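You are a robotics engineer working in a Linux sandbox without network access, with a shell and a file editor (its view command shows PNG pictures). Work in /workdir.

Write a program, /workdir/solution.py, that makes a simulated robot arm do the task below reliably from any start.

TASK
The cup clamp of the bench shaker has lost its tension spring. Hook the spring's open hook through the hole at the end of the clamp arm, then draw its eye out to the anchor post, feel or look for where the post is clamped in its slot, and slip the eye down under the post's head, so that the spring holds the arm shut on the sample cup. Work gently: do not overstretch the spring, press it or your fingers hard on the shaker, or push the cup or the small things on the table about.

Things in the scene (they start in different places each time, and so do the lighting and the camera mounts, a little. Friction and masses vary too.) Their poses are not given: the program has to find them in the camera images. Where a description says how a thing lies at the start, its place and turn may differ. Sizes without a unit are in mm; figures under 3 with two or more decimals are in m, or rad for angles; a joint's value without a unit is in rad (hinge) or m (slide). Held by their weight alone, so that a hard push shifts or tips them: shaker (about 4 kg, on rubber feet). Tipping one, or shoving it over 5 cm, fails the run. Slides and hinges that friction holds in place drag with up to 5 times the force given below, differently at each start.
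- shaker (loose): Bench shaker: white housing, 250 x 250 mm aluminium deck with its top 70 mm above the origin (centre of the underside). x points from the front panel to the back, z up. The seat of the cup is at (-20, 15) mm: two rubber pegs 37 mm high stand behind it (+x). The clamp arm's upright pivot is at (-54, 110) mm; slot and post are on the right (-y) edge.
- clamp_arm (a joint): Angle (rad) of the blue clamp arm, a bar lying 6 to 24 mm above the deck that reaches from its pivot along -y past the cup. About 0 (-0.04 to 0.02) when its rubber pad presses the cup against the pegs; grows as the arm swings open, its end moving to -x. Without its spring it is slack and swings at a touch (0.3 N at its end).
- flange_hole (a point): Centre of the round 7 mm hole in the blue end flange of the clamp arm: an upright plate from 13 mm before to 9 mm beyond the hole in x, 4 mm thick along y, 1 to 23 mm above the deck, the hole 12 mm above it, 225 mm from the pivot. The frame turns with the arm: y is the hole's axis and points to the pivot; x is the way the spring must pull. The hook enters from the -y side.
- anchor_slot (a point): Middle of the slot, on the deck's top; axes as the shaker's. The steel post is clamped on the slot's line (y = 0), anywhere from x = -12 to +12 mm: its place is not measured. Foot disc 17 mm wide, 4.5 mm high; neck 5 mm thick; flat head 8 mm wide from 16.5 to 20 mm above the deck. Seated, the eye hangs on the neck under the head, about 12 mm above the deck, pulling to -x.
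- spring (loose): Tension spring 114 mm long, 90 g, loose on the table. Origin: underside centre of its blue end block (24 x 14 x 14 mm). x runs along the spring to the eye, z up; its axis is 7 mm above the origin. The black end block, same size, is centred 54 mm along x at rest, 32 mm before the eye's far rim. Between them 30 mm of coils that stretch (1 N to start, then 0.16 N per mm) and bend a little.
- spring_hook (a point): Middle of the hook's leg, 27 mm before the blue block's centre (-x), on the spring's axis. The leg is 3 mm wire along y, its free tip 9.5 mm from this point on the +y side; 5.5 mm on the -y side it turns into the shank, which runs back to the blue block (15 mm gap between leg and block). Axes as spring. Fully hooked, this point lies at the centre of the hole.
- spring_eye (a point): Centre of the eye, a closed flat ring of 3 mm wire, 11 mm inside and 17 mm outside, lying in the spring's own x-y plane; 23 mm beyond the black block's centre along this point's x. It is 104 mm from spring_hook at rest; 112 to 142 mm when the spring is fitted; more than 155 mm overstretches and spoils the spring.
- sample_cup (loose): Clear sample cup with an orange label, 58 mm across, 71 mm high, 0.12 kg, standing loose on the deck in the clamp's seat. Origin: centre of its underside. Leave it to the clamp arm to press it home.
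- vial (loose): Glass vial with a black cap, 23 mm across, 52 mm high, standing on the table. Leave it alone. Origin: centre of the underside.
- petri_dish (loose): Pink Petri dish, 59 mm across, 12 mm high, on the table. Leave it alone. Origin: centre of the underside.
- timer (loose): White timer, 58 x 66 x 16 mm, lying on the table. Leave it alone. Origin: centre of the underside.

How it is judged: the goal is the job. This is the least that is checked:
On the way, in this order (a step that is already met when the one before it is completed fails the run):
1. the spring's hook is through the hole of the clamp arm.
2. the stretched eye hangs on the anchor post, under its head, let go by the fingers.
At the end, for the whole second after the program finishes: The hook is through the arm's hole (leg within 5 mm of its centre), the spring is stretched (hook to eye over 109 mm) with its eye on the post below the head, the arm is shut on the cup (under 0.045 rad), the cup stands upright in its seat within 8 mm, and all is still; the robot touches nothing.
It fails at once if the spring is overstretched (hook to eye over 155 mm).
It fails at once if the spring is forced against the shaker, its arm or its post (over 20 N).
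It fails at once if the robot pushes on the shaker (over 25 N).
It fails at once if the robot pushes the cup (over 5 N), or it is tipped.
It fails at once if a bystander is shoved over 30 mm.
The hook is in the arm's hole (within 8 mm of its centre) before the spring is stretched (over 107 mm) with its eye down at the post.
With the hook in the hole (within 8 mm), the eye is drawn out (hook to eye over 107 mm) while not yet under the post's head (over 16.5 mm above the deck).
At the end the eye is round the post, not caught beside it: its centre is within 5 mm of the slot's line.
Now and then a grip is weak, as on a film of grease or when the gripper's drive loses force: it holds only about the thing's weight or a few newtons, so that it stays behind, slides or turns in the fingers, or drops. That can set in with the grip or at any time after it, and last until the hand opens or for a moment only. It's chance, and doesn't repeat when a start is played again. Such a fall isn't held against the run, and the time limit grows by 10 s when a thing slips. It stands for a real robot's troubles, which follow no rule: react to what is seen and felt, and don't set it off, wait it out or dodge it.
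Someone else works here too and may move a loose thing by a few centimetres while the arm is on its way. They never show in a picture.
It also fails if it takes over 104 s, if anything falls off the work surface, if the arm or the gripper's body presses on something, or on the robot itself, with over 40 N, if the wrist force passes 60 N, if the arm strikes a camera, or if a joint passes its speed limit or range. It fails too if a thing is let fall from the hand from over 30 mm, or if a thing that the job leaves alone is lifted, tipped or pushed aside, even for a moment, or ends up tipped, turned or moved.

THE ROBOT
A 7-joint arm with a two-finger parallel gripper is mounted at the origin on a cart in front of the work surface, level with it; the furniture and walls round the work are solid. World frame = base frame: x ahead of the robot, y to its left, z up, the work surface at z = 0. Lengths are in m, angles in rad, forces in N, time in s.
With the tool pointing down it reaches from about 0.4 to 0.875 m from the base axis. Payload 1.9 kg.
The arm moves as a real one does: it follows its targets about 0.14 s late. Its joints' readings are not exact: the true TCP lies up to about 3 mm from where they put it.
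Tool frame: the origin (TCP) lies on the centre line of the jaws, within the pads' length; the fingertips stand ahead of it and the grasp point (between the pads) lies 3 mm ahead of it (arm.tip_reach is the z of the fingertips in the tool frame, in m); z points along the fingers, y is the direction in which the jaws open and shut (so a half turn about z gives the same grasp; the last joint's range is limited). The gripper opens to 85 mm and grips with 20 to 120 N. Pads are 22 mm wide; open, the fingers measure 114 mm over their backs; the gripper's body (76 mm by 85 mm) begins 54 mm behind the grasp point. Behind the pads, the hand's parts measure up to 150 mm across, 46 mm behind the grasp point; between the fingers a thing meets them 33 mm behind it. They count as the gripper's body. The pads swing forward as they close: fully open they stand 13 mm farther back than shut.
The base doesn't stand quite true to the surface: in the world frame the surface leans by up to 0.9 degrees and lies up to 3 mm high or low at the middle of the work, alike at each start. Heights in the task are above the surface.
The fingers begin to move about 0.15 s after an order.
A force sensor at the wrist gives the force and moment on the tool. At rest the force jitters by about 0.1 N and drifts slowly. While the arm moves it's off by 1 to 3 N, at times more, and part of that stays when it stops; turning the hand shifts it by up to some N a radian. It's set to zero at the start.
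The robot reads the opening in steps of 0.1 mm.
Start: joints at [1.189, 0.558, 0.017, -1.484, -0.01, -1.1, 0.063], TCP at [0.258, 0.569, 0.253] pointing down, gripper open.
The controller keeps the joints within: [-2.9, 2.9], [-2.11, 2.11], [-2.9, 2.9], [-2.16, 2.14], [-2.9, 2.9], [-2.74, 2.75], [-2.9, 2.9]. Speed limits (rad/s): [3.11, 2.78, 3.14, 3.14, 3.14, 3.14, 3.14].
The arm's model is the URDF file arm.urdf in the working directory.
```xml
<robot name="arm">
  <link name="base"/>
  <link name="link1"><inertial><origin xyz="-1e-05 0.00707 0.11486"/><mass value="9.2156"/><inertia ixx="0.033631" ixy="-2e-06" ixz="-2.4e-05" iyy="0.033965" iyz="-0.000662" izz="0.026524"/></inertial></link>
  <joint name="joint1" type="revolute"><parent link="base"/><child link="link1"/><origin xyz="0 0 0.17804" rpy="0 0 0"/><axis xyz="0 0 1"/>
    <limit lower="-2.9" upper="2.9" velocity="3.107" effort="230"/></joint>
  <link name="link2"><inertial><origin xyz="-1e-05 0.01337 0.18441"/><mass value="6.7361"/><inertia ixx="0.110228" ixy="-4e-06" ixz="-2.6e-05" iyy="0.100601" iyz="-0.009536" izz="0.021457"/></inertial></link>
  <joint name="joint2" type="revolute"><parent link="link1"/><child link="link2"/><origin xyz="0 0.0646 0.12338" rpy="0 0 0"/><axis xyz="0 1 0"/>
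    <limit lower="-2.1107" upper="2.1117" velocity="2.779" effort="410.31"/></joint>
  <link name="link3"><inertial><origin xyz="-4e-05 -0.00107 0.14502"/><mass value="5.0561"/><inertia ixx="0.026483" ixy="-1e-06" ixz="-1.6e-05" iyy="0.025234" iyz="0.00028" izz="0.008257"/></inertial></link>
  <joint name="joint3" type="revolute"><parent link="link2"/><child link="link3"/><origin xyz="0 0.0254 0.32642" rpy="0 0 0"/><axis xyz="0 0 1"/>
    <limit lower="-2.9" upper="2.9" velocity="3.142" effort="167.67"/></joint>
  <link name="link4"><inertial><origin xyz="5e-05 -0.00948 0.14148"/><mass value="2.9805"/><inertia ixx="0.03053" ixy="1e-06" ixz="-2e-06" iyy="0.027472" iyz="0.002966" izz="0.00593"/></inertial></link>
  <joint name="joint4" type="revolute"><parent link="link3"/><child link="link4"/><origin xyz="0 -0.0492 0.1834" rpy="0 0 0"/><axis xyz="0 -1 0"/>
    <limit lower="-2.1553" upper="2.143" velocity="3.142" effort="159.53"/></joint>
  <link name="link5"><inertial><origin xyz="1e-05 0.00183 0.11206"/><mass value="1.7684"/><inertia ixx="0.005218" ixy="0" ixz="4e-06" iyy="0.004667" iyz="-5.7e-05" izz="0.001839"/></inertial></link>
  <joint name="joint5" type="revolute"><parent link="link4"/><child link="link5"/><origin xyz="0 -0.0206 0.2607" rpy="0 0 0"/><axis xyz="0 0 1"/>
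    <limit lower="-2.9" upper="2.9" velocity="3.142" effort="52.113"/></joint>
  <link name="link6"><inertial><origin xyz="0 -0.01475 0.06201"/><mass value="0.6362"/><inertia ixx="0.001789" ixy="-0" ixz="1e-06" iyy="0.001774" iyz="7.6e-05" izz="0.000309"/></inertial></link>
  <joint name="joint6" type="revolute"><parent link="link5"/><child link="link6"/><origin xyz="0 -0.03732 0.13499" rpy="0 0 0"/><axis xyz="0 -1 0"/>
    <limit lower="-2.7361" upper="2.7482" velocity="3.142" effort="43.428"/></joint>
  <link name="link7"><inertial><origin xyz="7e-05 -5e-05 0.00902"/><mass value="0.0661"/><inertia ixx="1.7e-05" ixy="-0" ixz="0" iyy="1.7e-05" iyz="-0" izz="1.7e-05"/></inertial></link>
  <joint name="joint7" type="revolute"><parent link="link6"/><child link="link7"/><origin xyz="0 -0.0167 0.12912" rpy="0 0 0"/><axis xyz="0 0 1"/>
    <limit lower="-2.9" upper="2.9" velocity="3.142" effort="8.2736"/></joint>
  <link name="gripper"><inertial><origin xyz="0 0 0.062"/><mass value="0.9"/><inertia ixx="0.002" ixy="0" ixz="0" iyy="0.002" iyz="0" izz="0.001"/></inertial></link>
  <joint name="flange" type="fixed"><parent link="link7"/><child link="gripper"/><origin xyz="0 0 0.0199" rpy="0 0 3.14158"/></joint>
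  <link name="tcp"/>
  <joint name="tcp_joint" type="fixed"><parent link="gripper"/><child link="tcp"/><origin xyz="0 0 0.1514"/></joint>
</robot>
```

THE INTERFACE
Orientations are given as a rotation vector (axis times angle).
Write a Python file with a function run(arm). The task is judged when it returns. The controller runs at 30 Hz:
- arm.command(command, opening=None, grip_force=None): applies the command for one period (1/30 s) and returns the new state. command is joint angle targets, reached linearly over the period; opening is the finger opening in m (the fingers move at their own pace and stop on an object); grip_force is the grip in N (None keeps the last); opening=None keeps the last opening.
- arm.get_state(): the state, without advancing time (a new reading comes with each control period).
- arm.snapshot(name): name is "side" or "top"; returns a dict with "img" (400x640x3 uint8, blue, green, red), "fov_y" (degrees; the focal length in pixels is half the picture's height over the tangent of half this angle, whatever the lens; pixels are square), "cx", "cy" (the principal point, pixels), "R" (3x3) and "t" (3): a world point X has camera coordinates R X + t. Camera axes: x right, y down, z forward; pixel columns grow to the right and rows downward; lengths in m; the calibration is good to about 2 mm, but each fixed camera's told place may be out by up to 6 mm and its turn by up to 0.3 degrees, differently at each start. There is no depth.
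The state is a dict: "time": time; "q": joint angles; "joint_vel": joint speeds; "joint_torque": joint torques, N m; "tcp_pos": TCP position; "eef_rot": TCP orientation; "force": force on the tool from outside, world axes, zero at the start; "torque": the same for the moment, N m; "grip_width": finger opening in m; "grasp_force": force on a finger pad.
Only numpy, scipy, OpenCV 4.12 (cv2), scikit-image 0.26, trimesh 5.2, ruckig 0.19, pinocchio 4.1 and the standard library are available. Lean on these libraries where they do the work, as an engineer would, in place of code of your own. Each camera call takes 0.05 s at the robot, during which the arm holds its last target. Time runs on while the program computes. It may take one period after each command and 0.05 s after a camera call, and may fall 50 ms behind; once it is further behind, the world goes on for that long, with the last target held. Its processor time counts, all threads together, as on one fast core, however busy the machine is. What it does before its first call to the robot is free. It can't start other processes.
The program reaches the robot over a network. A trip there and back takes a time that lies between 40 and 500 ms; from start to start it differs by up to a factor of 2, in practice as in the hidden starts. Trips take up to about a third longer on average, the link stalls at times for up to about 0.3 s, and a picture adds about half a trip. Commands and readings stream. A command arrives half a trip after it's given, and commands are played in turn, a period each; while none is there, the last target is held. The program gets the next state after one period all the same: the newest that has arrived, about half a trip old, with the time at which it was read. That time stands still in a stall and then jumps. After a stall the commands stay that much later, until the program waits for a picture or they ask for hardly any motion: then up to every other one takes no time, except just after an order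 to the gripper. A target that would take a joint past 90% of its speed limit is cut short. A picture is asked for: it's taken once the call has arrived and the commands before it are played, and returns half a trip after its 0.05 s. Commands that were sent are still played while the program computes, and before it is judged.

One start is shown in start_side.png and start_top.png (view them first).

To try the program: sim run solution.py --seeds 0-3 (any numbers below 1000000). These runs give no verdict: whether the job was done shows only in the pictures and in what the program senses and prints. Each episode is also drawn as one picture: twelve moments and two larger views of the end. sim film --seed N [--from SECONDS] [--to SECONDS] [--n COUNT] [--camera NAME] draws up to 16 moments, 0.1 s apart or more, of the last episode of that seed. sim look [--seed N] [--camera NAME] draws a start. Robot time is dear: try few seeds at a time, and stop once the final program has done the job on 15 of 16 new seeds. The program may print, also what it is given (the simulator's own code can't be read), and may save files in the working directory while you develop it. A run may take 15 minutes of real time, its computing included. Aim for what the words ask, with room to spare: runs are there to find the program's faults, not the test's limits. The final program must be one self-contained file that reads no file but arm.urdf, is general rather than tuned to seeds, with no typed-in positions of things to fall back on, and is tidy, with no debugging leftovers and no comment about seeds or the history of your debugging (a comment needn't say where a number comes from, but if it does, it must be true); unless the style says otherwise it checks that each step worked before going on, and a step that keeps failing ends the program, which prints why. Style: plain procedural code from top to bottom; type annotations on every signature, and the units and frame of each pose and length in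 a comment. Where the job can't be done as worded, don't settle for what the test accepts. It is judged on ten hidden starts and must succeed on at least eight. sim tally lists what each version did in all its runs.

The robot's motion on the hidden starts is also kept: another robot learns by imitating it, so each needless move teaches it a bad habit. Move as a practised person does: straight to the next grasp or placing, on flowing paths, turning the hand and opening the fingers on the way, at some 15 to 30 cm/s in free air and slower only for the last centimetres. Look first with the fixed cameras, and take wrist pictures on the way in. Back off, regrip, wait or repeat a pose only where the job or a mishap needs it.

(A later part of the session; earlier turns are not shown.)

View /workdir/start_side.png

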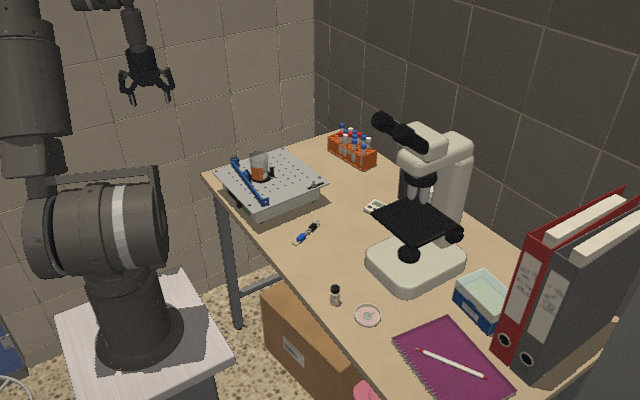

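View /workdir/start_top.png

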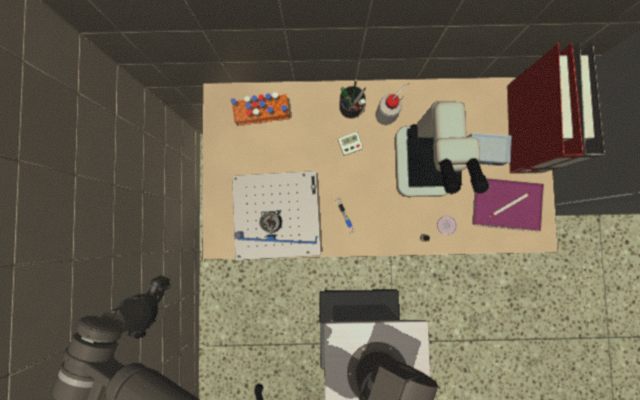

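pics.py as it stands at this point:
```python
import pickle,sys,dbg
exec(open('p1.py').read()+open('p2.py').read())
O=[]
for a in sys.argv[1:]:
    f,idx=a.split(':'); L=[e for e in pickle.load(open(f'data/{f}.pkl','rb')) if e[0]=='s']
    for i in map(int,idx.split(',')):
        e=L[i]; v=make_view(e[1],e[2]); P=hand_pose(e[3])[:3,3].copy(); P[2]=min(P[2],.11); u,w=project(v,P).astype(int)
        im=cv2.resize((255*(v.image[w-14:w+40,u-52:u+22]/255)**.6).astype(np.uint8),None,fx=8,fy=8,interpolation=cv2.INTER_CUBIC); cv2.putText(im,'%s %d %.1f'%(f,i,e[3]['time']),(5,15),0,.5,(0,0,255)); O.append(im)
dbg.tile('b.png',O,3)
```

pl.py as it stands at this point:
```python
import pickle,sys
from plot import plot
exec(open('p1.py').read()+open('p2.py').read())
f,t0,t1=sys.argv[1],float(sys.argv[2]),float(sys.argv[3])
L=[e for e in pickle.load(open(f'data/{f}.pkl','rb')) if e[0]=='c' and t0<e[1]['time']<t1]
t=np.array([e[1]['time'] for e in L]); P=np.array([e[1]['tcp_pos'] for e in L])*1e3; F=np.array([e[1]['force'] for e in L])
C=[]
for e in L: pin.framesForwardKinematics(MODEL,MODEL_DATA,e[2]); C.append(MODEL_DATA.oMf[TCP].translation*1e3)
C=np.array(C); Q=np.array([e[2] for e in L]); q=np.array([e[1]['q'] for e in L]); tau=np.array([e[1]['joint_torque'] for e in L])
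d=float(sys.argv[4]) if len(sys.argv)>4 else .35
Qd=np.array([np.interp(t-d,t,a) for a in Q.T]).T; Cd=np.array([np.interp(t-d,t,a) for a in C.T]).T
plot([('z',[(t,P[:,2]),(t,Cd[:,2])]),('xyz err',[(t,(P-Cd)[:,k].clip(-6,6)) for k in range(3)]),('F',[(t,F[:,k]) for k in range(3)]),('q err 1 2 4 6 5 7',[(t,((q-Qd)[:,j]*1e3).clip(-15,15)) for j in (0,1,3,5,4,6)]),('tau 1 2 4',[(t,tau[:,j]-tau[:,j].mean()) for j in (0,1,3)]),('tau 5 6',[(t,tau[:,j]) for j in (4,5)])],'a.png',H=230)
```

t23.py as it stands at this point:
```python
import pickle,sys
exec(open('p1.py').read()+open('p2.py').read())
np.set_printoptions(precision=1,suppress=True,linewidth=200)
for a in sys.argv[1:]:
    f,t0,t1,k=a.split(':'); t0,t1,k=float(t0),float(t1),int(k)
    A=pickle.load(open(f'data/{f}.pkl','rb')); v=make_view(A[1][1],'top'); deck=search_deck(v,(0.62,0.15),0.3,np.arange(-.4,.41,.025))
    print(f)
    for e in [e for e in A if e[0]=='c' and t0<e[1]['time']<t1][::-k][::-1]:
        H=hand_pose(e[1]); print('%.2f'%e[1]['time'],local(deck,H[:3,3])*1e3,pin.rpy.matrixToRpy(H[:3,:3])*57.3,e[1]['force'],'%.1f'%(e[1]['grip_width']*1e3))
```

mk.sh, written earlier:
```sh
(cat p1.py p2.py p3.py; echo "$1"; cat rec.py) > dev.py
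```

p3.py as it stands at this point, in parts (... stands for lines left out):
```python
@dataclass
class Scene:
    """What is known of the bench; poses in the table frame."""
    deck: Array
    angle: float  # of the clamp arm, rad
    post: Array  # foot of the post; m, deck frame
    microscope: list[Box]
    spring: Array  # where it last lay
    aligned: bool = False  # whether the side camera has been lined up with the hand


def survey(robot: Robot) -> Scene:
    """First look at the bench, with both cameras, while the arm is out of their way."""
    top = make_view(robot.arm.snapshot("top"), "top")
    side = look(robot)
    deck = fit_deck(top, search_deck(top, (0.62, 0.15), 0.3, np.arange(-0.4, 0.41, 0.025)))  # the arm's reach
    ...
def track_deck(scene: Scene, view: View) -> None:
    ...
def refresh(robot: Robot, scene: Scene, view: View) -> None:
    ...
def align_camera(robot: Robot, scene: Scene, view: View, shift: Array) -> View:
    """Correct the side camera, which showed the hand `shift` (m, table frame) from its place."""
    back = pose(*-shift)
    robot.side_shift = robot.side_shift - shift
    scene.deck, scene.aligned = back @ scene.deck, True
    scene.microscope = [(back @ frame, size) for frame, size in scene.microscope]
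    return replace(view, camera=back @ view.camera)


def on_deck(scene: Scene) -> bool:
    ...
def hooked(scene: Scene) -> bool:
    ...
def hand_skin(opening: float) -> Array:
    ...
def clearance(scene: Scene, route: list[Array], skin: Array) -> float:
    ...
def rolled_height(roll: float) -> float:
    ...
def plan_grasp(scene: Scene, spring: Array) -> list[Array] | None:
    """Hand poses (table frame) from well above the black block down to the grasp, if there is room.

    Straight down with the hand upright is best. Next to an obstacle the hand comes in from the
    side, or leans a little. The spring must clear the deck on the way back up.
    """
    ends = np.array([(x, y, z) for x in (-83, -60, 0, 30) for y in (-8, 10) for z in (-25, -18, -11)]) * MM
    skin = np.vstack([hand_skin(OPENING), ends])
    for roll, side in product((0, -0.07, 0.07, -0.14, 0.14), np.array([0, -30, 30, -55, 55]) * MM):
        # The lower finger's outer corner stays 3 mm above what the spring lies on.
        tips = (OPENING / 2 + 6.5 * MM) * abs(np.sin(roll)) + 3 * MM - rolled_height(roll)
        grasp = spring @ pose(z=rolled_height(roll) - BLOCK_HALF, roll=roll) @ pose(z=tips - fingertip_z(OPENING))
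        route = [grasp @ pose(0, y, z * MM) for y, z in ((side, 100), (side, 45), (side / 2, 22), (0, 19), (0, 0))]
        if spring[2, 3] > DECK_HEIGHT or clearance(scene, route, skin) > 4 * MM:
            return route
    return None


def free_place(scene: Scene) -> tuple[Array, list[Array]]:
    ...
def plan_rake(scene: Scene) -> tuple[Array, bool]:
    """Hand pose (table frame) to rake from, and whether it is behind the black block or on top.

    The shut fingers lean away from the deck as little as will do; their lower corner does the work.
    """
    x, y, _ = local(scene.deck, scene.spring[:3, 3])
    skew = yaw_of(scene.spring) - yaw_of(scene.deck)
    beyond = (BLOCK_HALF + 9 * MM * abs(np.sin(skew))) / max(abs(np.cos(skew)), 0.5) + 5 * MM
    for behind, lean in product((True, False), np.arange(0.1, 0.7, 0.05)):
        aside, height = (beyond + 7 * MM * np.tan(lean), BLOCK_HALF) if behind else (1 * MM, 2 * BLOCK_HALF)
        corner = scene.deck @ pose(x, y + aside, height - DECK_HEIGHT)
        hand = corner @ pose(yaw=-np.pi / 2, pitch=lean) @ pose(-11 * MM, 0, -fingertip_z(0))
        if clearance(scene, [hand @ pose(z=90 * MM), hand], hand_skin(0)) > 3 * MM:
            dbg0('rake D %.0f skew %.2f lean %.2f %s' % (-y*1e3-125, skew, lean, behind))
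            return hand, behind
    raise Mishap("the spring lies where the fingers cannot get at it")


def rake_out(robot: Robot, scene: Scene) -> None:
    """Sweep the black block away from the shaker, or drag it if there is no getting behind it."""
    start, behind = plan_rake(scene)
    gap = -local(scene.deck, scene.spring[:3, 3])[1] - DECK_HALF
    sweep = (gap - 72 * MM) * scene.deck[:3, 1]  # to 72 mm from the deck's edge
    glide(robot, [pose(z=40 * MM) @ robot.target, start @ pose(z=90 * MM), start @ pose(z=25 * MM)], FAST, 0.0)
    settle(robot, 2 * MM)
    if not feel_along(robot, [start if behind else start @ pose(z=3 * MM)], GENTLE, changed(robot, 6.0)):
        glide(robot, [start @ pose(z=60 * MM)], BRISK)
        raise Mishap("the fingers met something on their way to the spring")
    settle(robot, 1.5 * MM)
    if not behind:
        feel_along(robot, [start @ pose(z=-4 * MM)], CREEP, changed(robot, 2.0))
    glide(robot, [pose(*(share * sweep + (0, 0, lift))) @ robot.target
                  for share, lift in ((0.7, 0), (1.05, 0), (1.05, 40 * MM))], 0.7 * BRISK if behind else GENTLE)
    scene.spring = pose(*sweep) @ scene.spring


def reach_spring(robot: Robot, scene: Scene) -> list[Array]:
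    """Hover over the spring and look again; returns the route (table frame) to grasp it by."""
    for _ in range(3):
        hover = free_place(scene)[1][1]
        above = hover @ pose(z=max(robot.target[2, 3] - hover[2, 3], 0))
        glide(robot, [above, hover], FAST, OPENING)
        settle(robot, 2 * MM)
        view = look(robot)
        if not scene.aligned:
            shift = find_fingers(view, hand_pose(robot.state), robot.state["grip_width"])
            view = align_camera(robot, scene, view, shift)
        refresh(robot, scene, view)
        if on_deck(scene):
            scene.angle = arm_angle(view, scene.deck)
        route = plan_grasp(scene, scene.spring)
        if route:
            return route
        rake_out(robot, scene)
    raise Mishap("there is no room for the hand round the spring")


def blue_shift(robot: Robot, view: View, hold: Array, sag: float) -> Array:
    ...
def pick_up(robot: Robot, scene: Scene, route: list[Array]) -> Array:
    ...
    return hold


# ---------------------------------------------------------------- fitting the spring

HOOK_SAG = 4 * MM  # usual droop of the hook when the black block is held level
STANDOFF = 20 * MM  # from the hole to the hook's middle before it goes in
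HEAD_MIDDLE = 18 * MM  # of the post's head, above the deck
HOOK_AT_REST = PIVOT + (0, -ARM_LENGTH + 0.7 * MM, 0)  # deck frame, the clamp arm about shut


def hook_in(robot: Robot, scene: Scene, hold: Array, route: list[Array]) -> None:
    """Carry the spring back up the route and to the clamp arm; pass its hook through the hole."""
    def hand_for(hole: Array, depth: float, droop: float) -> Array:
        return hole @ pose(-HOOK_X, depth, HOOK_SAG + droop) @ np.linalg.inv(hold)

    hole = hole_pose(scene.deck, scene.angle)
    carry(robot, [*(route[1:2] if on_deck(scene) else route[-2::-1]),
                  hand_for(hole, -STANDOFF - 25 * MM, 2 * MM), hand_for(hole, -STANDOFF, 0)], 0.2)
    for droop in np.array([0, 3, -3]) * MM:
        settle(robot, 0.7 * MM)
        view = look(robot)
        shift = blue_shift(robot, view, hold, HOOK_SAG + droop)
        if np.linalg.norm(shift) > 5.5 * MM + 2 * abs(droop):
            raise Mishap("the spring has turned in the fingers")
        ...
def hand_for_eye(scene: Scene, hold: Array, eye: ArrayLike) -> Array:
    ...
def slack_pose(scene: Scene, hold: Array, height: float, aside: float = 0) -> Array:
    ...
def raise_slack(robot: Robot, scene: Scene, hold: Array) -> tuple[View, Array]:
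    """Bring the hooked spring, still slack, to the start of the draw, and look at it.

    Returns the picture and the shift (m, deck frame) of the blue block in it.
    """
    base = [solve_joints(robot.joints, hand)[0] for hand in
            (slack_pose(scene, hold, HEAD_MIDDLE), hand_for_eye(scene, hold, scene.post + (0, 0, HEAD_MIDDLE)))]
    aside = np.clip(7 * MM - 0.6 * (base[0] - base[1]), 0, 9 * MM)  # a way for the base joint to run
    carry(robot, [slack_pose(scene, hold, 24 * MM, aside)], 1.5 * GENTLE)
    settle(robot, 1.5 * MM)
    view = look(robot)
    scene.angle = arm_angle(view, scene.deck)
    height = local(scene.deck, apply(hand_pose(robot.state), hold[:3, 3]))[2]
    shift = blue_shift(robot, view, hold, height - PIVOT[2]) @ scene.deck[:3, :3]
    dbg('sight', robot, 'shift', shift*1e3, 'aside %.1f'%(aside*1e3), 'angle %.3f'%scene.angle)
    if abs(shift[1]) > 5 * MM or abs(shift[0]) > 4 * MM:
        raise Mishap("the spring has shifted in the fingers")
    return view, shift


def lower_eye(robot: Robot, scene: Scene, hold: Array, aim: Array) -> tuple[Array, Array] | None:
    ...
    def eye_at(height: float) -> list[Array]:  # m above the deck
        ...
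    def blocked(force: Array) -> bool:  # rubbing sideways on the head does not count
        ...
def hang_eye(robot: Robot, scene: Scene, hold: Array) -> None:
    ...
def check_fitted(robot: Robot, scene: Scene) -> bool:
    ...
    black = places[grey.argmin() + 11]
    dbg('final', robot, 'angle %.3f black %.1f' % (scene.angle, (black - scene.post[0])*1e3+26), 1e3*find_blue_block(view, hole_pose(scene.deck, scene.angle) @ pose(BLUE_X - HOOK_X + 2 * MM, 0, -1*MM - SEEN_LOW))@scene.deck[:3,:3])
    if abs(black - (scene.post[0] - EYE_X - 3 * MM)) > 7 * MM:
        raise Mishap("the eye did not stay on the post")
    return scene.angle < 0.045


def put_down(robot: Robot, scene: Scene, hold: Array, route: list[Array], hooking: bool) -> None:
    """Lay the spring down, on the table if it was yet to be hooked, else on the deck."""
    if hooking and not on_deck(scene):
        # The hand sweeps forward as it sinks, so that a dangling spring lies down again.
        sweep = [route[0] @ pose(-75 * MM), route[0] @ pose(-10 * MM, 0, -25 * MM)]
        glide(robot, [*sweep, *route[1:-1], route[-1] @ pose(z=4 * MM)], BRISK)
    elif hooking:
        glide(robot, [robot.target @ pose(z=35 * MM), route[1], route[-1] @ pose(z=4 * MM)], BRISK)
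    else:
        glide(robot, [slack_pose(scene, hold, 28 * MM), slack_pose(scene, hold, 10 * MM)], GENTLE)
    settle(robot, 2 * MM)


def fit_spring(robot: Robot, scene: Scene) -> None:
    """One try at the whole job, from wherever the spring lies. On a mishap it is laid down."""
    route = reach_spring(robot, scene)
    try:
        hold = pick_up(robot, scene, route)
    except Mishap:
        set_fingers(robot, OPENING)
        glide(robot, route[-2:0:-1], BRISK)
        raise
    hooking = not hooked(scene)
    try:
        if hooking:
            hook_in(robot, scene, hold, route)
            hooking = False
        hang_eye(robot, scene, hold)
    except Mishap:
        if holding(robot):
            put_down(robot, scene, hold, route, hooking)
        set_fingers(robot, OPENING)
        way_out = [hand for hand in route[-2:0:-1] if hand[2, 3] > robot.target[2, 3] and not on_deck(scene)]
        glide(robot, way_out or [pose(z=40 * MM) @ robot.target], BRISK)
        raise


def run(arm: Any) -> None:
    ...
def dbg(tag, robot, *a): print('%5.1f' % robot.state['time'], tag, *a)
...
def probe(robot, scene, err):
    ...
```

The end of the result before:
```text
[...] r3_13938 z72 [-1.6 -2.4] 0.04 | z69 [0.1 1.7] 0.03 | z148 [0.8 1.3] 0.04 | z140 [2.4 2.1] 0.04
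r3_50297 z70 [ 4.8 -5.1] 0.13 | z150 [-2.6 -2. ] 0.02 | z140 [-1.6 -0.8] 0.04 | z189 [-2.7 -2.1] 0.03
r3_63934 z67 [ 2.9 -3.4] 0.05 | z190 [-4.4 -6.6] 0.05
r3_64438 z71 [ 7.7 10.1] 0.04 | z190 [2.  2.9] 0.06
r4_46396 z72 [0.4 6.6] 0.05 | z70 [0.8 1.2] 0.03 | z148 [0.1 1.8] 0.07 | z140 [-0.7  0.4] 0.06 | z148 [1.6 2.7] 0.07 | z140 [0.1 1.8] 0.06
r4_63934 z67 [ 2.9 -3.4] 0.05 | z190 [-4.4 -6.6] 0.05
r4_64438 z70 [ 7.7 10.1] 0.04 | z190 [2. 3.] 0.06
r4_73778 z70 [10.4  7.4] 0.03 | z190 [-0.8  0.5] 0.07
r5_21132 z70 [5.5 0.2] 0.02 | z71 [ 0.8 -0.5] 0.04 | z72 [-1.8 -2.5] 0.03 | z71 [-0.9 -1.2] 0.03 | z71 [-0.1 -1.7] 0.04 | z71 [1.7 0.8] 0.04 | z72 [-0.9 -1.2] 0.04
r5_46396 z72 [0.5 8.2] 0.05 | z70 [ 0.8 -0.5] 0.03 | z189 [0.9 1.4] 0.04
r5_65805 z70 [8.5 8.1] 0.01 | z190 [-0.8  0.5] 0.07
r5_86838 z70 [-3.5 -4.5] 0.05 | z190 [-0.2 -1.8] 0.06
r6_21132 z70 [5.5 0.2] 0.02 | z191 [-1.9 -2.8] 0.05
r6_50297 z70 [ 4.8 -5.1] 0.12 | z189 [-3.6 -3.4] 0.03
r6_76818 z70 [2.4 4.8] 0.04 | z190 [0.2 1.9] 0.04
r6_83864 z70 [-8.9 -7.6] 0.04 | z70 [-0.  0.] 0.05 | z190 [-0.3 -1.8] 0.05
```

```bash
cd /workdir && export OMP_NUM_THREADS=1; python - <<'E'
s=open('p3.py').read()
def rep(a,b):
    global s
    assert a in s,a
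    s=s.replace(a,b)
rep('''    aligned: bool = False  # whether the side camera has been lined up with the hand
''','')
rep("scene.deck, scene.aligned = back @ scene.deck, True","scene.deck = back @ scene.deck")
rep('''        if not scene.aligned:
            shift = find_fingers(view, hand_pose(robot.state), robot.state["grip_width"])
            view = align_camera(robot, scene, view, shift)
''','''        shift = find_fingers(view, hand_pose(robot.state), robot.state["grip_width"])
        view = align_camera(robot, scene, view, shift)
''')
i=s.index('def put_down'); j=s.index('def fit_spring')
s=s[:i]+'''def put_down(robot: Robot, scene: Scene, hold: Array, route: list[Array], hooking: bool) -> None:
    """Bring the spring to just above where it came from or, once it is hooked, the deck.

    The hand stops high enough for a block that has slid to the very tips of the fingers.
    """
    low = route[-1] @ pose(z=13 * MM)
    if not hooking:
        glide(robot, [slack_pose(scene, hold, 28 * MM), slack_pose(scene, hold, 18 * MM)], GENTLE)
    elif on_deck(scene):
        glide(robot, [robot.target @ pose(z=35 * MM), route[1], low], BRISK)
    else:  # the hand sweeps forward as it sinks, so that a dangling spring lies down again
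        sweep = [route[0] @ pose(-75 * MM), route[0] @ pose(-10 * MM, 0, -25 * MM)]
        glide(robot, [*sweep, *route[1:-1], low], BRISK)
    settle(robot, 2 * MM)


'''+s[j:]
rep("product((True, False), np.arange(0.1, 0.7","product(BEH, np.arange(0.1, 0.7")
s+="BEH=(True,False)\n"
open('p3.py','w').write(s)
E
sh mk.sh "TAG='m3'; BEH=(False,); EMU={'43839':('pick',1,.01395,999),'85429':('pick',12,.01395,25)}"; cat emu.py >> dev.py; sim run dev.py --seeds 8,13,15
```

```text
seed 8: stopped at 39.64 s: the force at the wrist passed 60 N (39.64 s, 1.16 s of it while the program computed)
  peaks (forces smoothed over 0.04 s; joint_speed as a share of its limit): {'wrist_N': 67.72, 'joint_speed': 0.24}; upsets: ['spring was moved 16 mm at 3.3 s']
  printed:
      6.8 pick roll -0.00 yaw 0.12 side 0 blue [ 1.62  0.53 -0.  ] 13.2 False
       loosen
       w 13.9 f 1.3
    14.0 s: the spring's blue block is not where it should be
     18.5 pick roll 0.00 yaw 0.07 side 0 blue [ 1.2  4.8 -0. ] 13.2 False
    24.7 s: the spring has turned in the fingers
     28.5 pick roll 0.00 yaw 0.09 side 0 blue [ 1.69  4.56 -0.  ] 13.2 False
     30.8 hover blue [2.71 4.56 0.  ] hole r 225.8 angle [0.16 0.16]
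     32.5 in True [-0.58  1.7  -1.26]
     34.1 sight shift [5.07 4.79 0.  ] aside 0.0 angle 0.164
    36.3 s: the spring has shifted in the fingers
    EXC py", line 546, in step
        state = robot.arm.command(robot.joints, opening, None if opening is None else GRIP)
      File "/workdir/dev.py", line 1092, in _c
        return _cmd(s,q,o,g)
      File "/workdir/dev.py", line 1063, in command
        def command(s,q,o=None,g=None): r=s.a.command(q,o,g); s.log.append(('c',r,np.array(q),o)); return r
                                          ~~~~~~~~~~~^^^^^^^
    Over: ended
    
    log 43839
seed 13: ran (33.93 s, 0.97 s of it while the program computed)
  peaks (forces smoothed over 0.04 s; joint_speed as a share of its limit): {'wrist_N': 27.32, 'joint_speed': 0.4}; upsets: ['spring was moved 32 mm at 3.0 s']
  printed:
      6.8 pick roll -0.00 yaw 0.35 side 0 blue [0.66 0.96 0.  ] 13.2 False
       loosen
       w 13.9 f 1.1
    14.3 s: the spring's blue block is not where it should be
     18.6 pick roll -0.00 yaw 0.53 side 0 blue [ 1.77  0.13 -0.  ] 13.2 False
     21.2 hover blue [-0.54 -0.67  0.  ] hole r 224.6 angle [0.1 0.1]
     23.4 in True [ 0.93  0.87 -1.17]
     24.9 sight shift [ 1.    0.94 -0.  ] aside 0.0 angle 0.033
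     27.3 drawn post 93.5 pull [-6.98  0.99  0.1 ] need 3.6 lag [-0.14 -0.61 -0.67  0.27  0.06  1.88 -0.32]
     29.6 past True [-0.36  0.43 19.17] [ 0.42  0.54 -0.06]
     30.6 down [-2.16 -0.04 13.36] [0.81 0.99 0.79]
     32.5 final angle -0.007 black 2.5 [2.31 2.59 0.  ]
    The spring is fitted.
    log 85429
seed 15: ran (31.95 s, 1.0 s of it while the program computed)
  peaks (forces smoothed over 0.04 s; joint_speed as a share of its limit): {'wrist_N': 32.59, 'joint_speed': 0.55}
  printed:
    rake D 23 skew 0.08 lean 0.25 False
     17.5 pick roll 0.07 yaw -0.02 side 0 blue [ 0.01 -0.52  0.04] 13.3 False
     20.0 hover blue [ 0.41 -0.68  0.  ] hole r 225.1 angle [0.13 0.14]
     21.9 in True [-0.14 -0.54 -0.76]
     23.4 sight shift [ 1.23  1.19 -0.  ] aside 0.0 angle 0.026
     25.1 drawn post 75.5 pull [-3.69 -0.6  -0.13] need 2.2 lag [-0.04 -0.01 -0.6   0.18  0.51  0.27  0.04]
     27.5 past True [ 0.77 -0.74 19.31] [0.46 1.93 0.9 ]
     28.6 down [-1.13 -1.34 13.53] [0.44 1.8  1.55]
     30.5 final angle -0.016 black -1.5 [ 1.09  1.34 -0.  ]
    The spring is fitted.
    log 13938
seed 8 drawn, picture: /workdir/pics/film_66_8.png
seed 13 drawn, picture: /workdir/pics/film_66_13.png
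seed 15 drawn, picture: /workdir/pics/film_66_15.png
3 run
```

```bash
cd /workdir && export OMP_NUM_THREADS=1; python pics.py m3_43839:5,6,7,8,9,10,11,12,13,14,15 m3_13938:3; python pl.py m3_13938 6 14; python t23.py m3_43839:38:40:4
```

View /workdir/b.png

View /workdir/a.png

```text
m3_43839
38.13 [  13.2 -208.1    2. ] [ 0.1 -0.1 15.1] [0.1 0.9 0.1] 26.0
38.63 [  12.6 -210.     0.3] [-0.  -0.1 15.1] [-0.4  1.3  0.3] 26.0
38.77 [  12.3 -210.1   -0.4] [-0.  -0.  15.1] [-0.3  1.4 -0.2] 26.0
38.89 [  12.2 -210.1   -0.5] [-0.   0.  15.1] [-0.5  1.3 -0. ] 26.0
39.03 [  12.  -210.1   -1.1] [-0.   0.1 14.9] [-0.5  1.2  0.6] 26.0
39.17 [  10.8 -209.6   -4.3] [ 0.   0.4 14.4] [-0.1  1.7 -0.1] 26.0
39.30 [  12.8 -205.9  -11.7] [ 0.   0.3 14.2] [-0.4  1.1  0.6] 26.0
39.43 [  14.5 -203.7  -22.8] [-0.   0.2 14.3] [ 0.   1.2 -0.7] 26.0
39.57 [  15.6 -202.8  -33.6] [-0.   0.1 14.3] [-0.1  0.7 -0.4] 26.0
```

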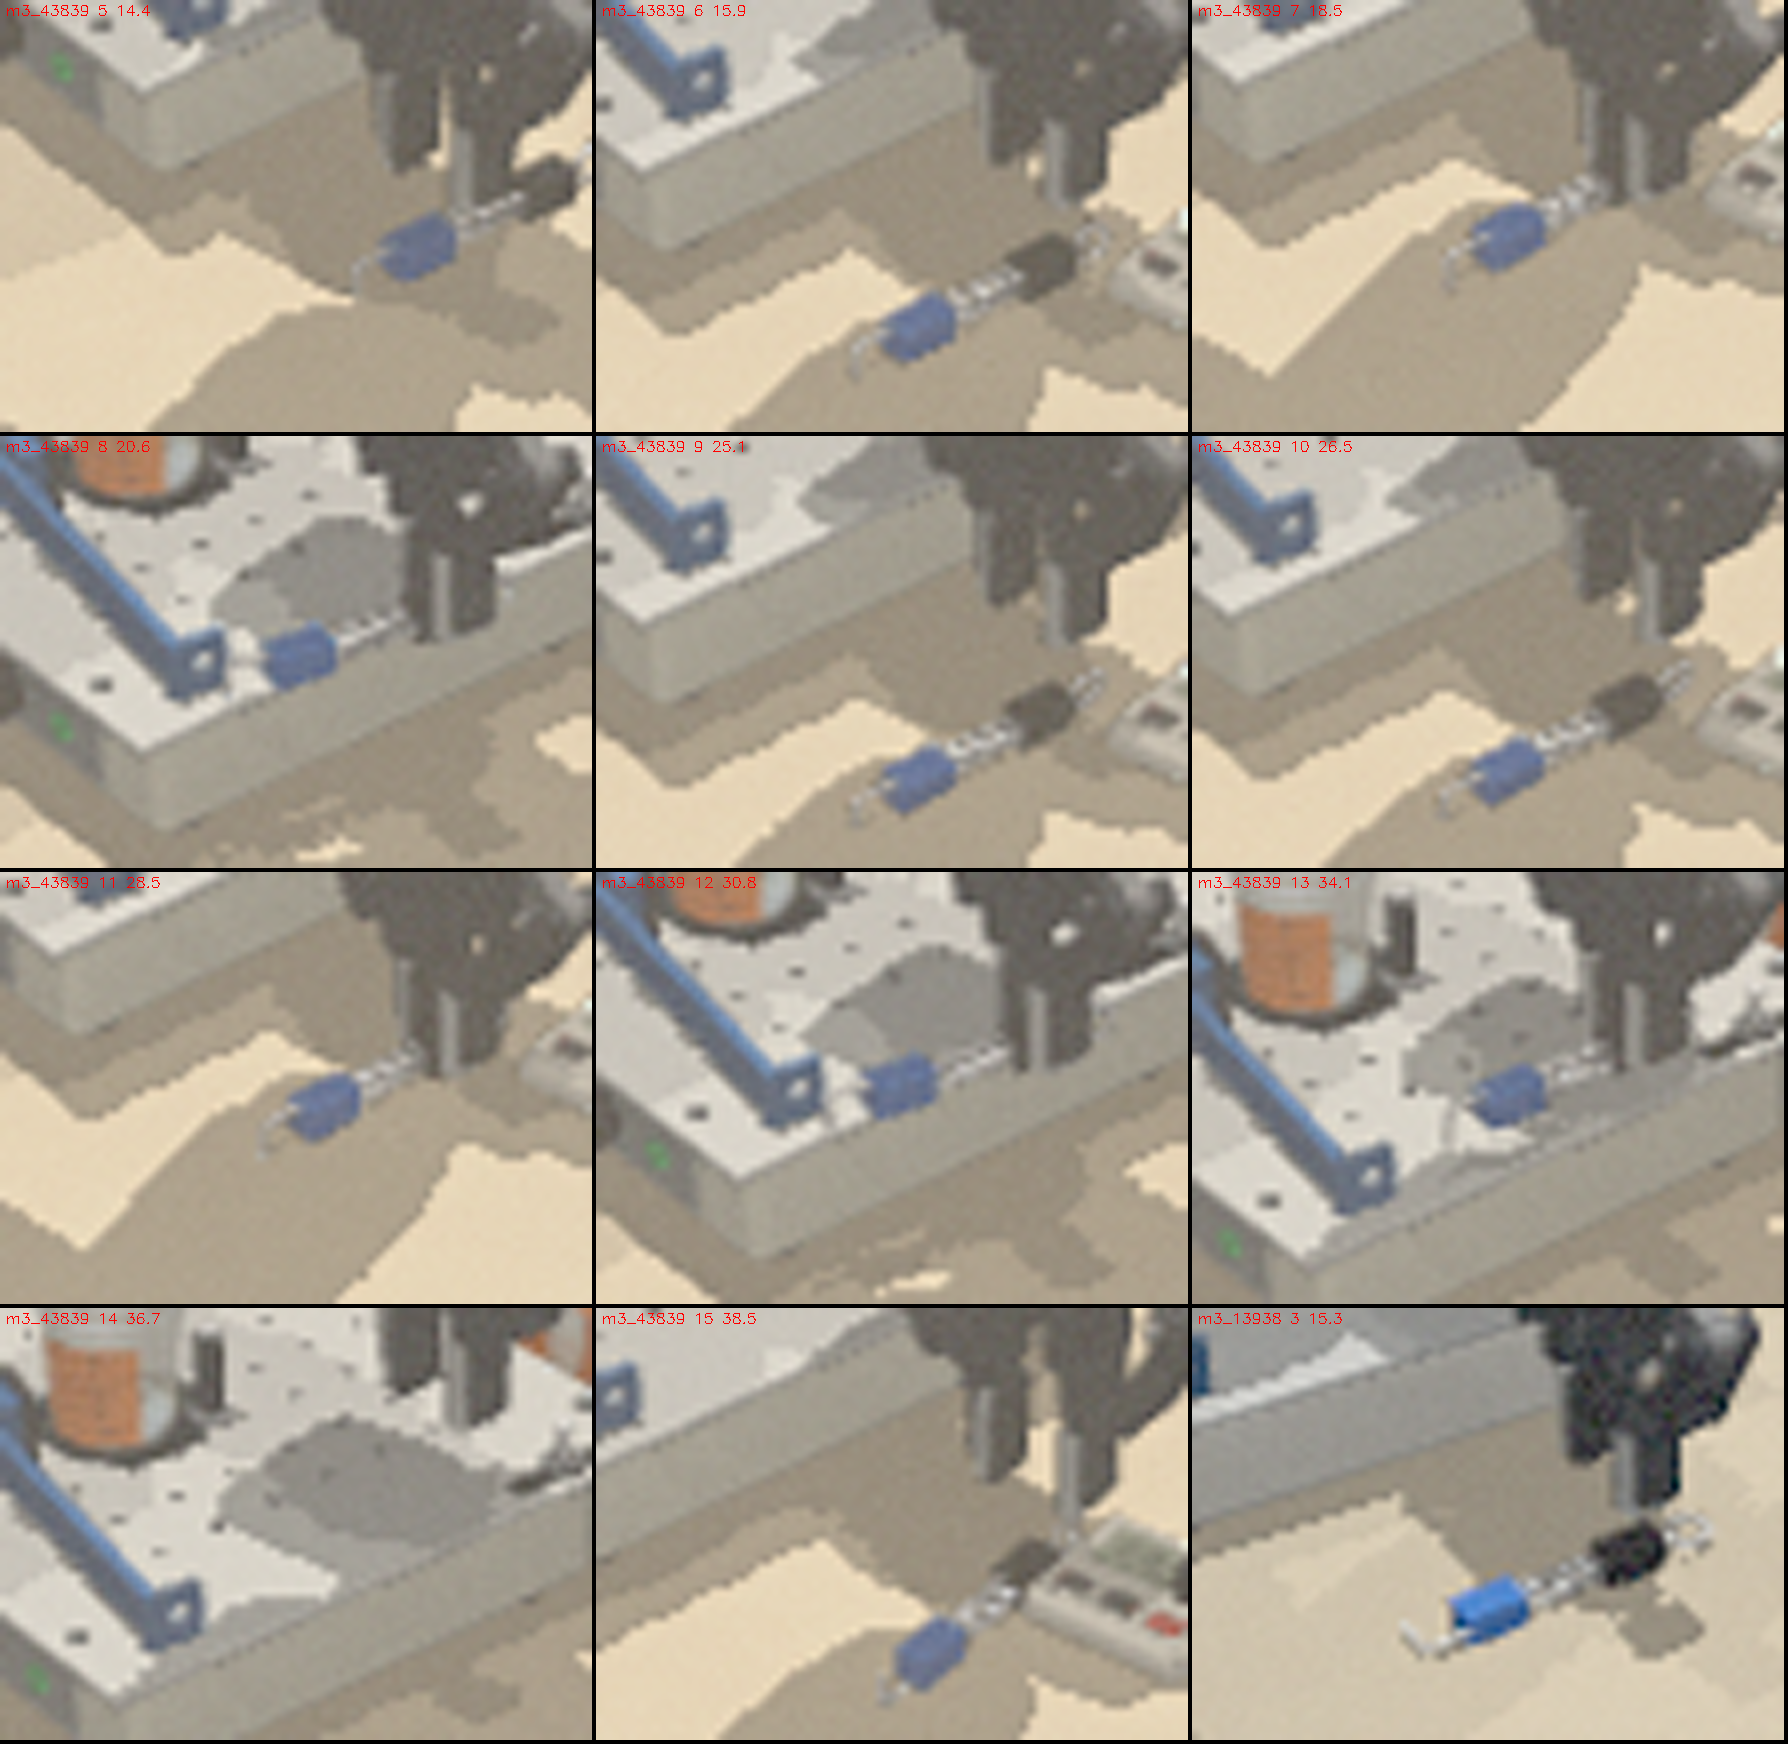

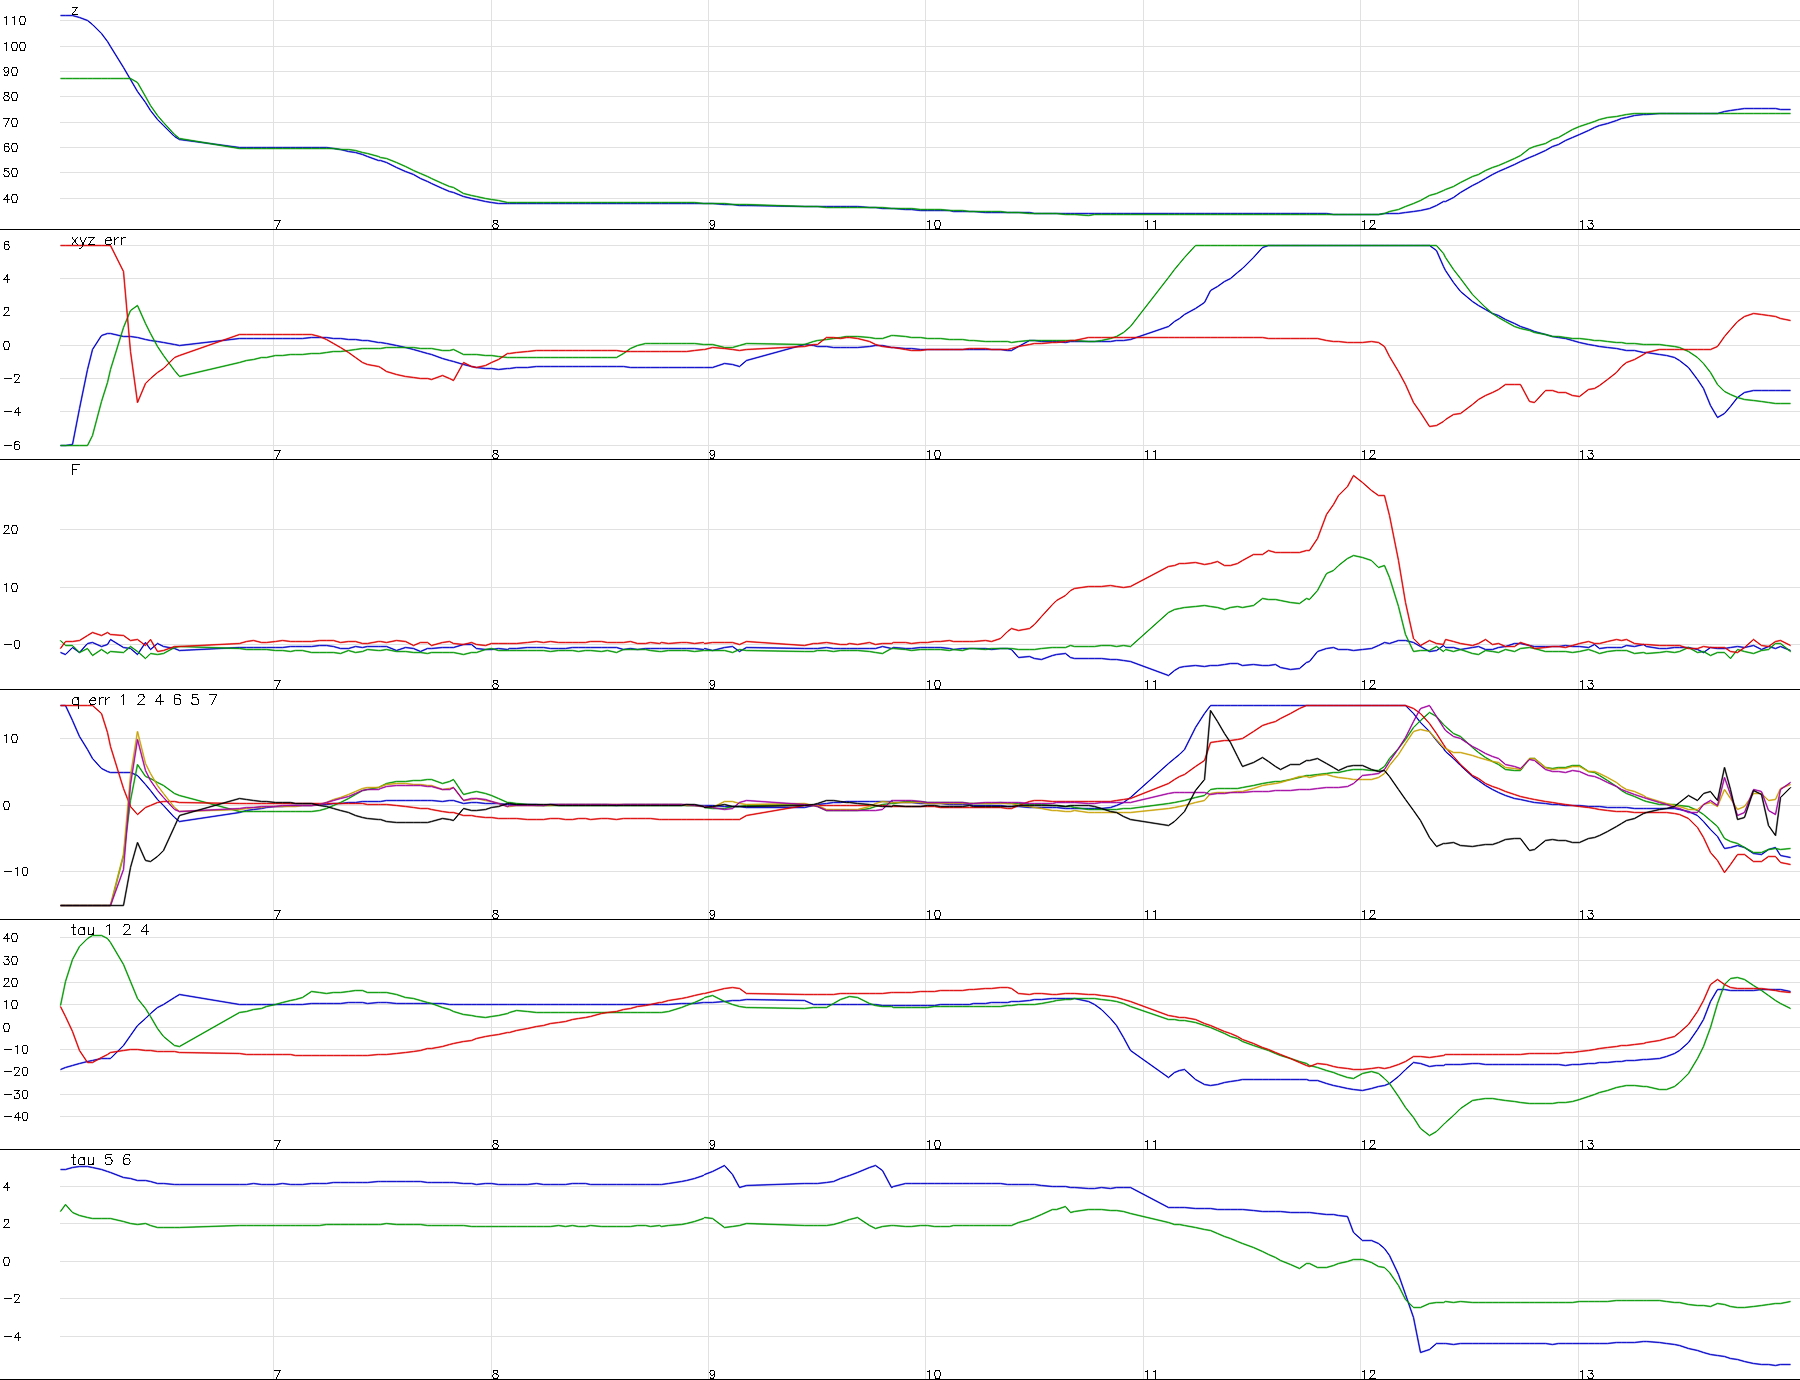

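```bash
cd /workdir && export OMP_NUM_THREADS=1; python - <<'E'
s=open('p3.py').read()
def rep(a,b):
    global s
    assert a in s,a
    s=s.replace(a,b)
rep("    spring: Array  # where it last lay\n","    spring: Array  # where it last lay\n    tipped: bool = False  # whether a fall has left the spring on its side\n")
rep('''    sweep = (gap - 72 * MM) * scene.deck[:3, 1]  # to 72 mm from the deck's edge
''','''    sweep = -max(75 * MM - gap, 20 * MM) * scene.deck[:3, 1]  # to 75 mm from the deck's edge
''')
rep('''    glide(robot, [pose(*(share * sweep + (0, 0, lift))) @ robot.target
                  for share, lift in ((0.7, 0), (1.05, 0), (1.05, 40 * MM))], 0.7 * BRISK if behind else GENTLE)
    scene.spring = pose(*sweep) @ scene.spring
''','''    stroke = [pose(*(share * sweep + (0, 0, lift))) @ robot.target
              for share, lift in ((0, 0), (0.7, 0), (1.05, 0), (1.05, 40 * MM))]
    ease = 0.0  # m of lift that keeps the pressure down
    for hand in path(stroke, 0.7 * BRISK if behind else 0.7 * GENTLE):
        ease += 0.008 * MM * max(robot.state["force"][2] - 11, 0)
        step(robot, pose(z=ease) @ hand)
    scene.spring, scene.tipped = pose(*sweep) @ scene.spring, False
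''')
rep('''    """Sweep the black block away from the shaker, or drag it if there is no getting behind it."""''','''    """Sweep the black block away from the shaker, or drag it if there is no getting behind it.

    The same stroke tips a spring that lies on its side back over.
    """''')
rep("        if route:\n            return route\n        rake_out","        if route and (on_deck(scene) or not scene.tipped):\n            return route\n        rake_out")
rep('''        if np.linalg.norm(shift) > 5.5 * MM + 2 * abs(droop):
''','''        if not droop and shift @ hole[:3, 1] > 4.2 * MM:  # farther off, or higher: it does not sag
            scene.tipped = True
            raise Mishap("the spring is held on its side")
        if np.linalg.norm(shift) > 5.5 * MM + 2 * abs(droop):
''')
rep('''    height = local(scene.deck, apply(hand_pose(robot.state), hold''','''    if scene.angle > NEARLY_SHUT:
        raise Mishap("the clamp arm has not followed the hook")
    height = local(scene.deck, apply(hand_pose(robot.state), hold''')
rep("HEAD_MIDDLE = 18","NEARLY_SHUT = 0.08  # rad; the slack spring has drawn the clamp arm closer than this\nHEAD_MIDDLE = 18")
rep('''    if not hooking:
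        glide(robot, [slack''','''    back = robot.target @ pose(y=-30 * MM)
    if not hooking and scene.angle < NEARLY_SHUT:
        glide(robot, [slack''')
rep("[robot.target @ pose(z=35 * MM), route[1], low]","[back, back @ pose(z=35 * MM), route[1], low]")
rep("[*sweep, *route[1:-1], low]","[back, *sweep, *route[1:-1], low]")
open('p3.py','w').write(s)
E
sh mk.sh "TAG='m4'; EMU={'43839':('pick',1,.01395,999),'35939':('pick',22,.017,6),'76370':('hover',10,.01395,999)}"; cat emu.py >> dev.py; sim run dev.py --seeds 7,8,14
```

```text
seed 7: ran (28.67 s, 1.09 s of it while the program computed)
  peaks (forces smoothed over 0.04 s; joint_speed as a share of its limit): {'wrist_N': 10.46, 'joint_speed': 0.48}
  printed:
      7.2 pick roll -0.00 yaw -0.20 side 0 blue [0.41 1.31 0.  ] 13.2 False
       loosen
    9.6 s: a pose is out of the arm's reach
     14.4 pick roll 0.00 yaw -0.01 side 0 blue [ 1.08  3.2  -0.  ] 13.2 False
    19.1 s: a pose is out of the arm's reach
    rake D 151 skew 0.02 lean 0.10 True
    24.5 s: a pose is out of the arm's reach
    26.1 s: a pose is out of the arm's reach
    27.2 s: a pose is out of the arm's reach
    Giving up: a step keeps failing.
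    log 35939
seed 8: ran (32.24 s, 0.84 s of it while the program computed)
  peaks (forces smoothed over 0.04 s; joint_speed as a share of its limit): {'wrist_N': 9.24, 'joint_speed': 0.27}; upsets: ['spring was moved 16 mm at 3.3 s']
  printed:
      6.8 pick roll -0.00 yaw 0.12 side 0 blue [ 1.9   0.51 -0.  ] 13.2 False
       loosen
       w 13.9 f 1.3
    14.1 s: the spring's blue block is not where it should be
     18.1 pick roll 0.00 yaw 0.12 side 0 blue [ 1.13  0.74 -0.  ] 13.2 False
     20.2 hover blue [0.43 0.35 0.  ] hole r 225.8 angle [0.16 0.16]
     22.0 in True [-0.73  1.13 -0.99]
     23.6 sight shift [-1.97 -0.6   0.  ] aside 0.0 angle 0.042
     25.6 drawn post 80.8 pull [-3.8   2.14 -0.04] need 2.6 lag [-0.08 -0.31  0.64 -0.13  0.62  0.81 -0.29]
     28.0 past True [ 0.24 -0.45 19.21] [0.21 0.24 0.35]
     29.0 down [-1.5  -0.86 13.23] [0.94 0.07 0.62]
     30.8 final angle -0.020 black 1.2 [ 1.91  0.31 -0.  ]
    The spring is fitted.
    log 43839
seed 14: ran (46.56 s, 1.39 s of it while the program computed)
  peaks (forces smoothed over 0.04 s; joint_speed as a share of its limit): {'wrist_N': 8.03, 'joint_speed': 0.39}
  printed:
      6.6 pick roll -0.00 yaw 0.27 side 0 blue [0.5  0.53 0.  ] 13.2 False
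      9.7 hover blue [-3.35 -1.23 -0.  ] hole r 225.2 angle [0.13 0.15]
       loosen
       w 13.9 f 1.3
     11.1 in False [ 1.07 -3.18 -0.39]
    17.8 s: the spring has turned in the fingers
    rake D 27 skew -0.12 lean 0.45 True
     31.2 pick roll 0.00 yaw -0.70 side -30 blue [-0.55  1.22  0.  ] 13.2 False
     33.9 hover blue [-1.51 -1.57  0.  ] hole r 225.3 angle [0.15 0.15]
     35.8 in True [ 0.15  0.18 -1.12]
     37.5 sight shift [-1.54 -0.36  0.  ] aside 0.0 angle 0.040
     39.6 drawn post 83.9 pull [-4.69 -1.   -0.19] need 2.8 lag [ 0.05 -0.45  0.39  0.01 -1.15  1.14  0.12]
     42.0 past True [ 0.18 -0.37 19.34] [-0.87 -2.06  2.38]
     43.0 down [-1.55 -0.97 13.74] [0.38 1.83 0.95]
     45.1 final angle -0.011 black 0.1 [2.02 1.57 0.  ]
    The spring is fitted.
    log 76370
seed 7 drawn, picture: /workdir/pics/film_69_7.png
seed 8 drawn, picture: /workdir/pics/film_69_8.png
seed 14 drawn, picture: /workdir/pics/film_69_14.png
3 run
```

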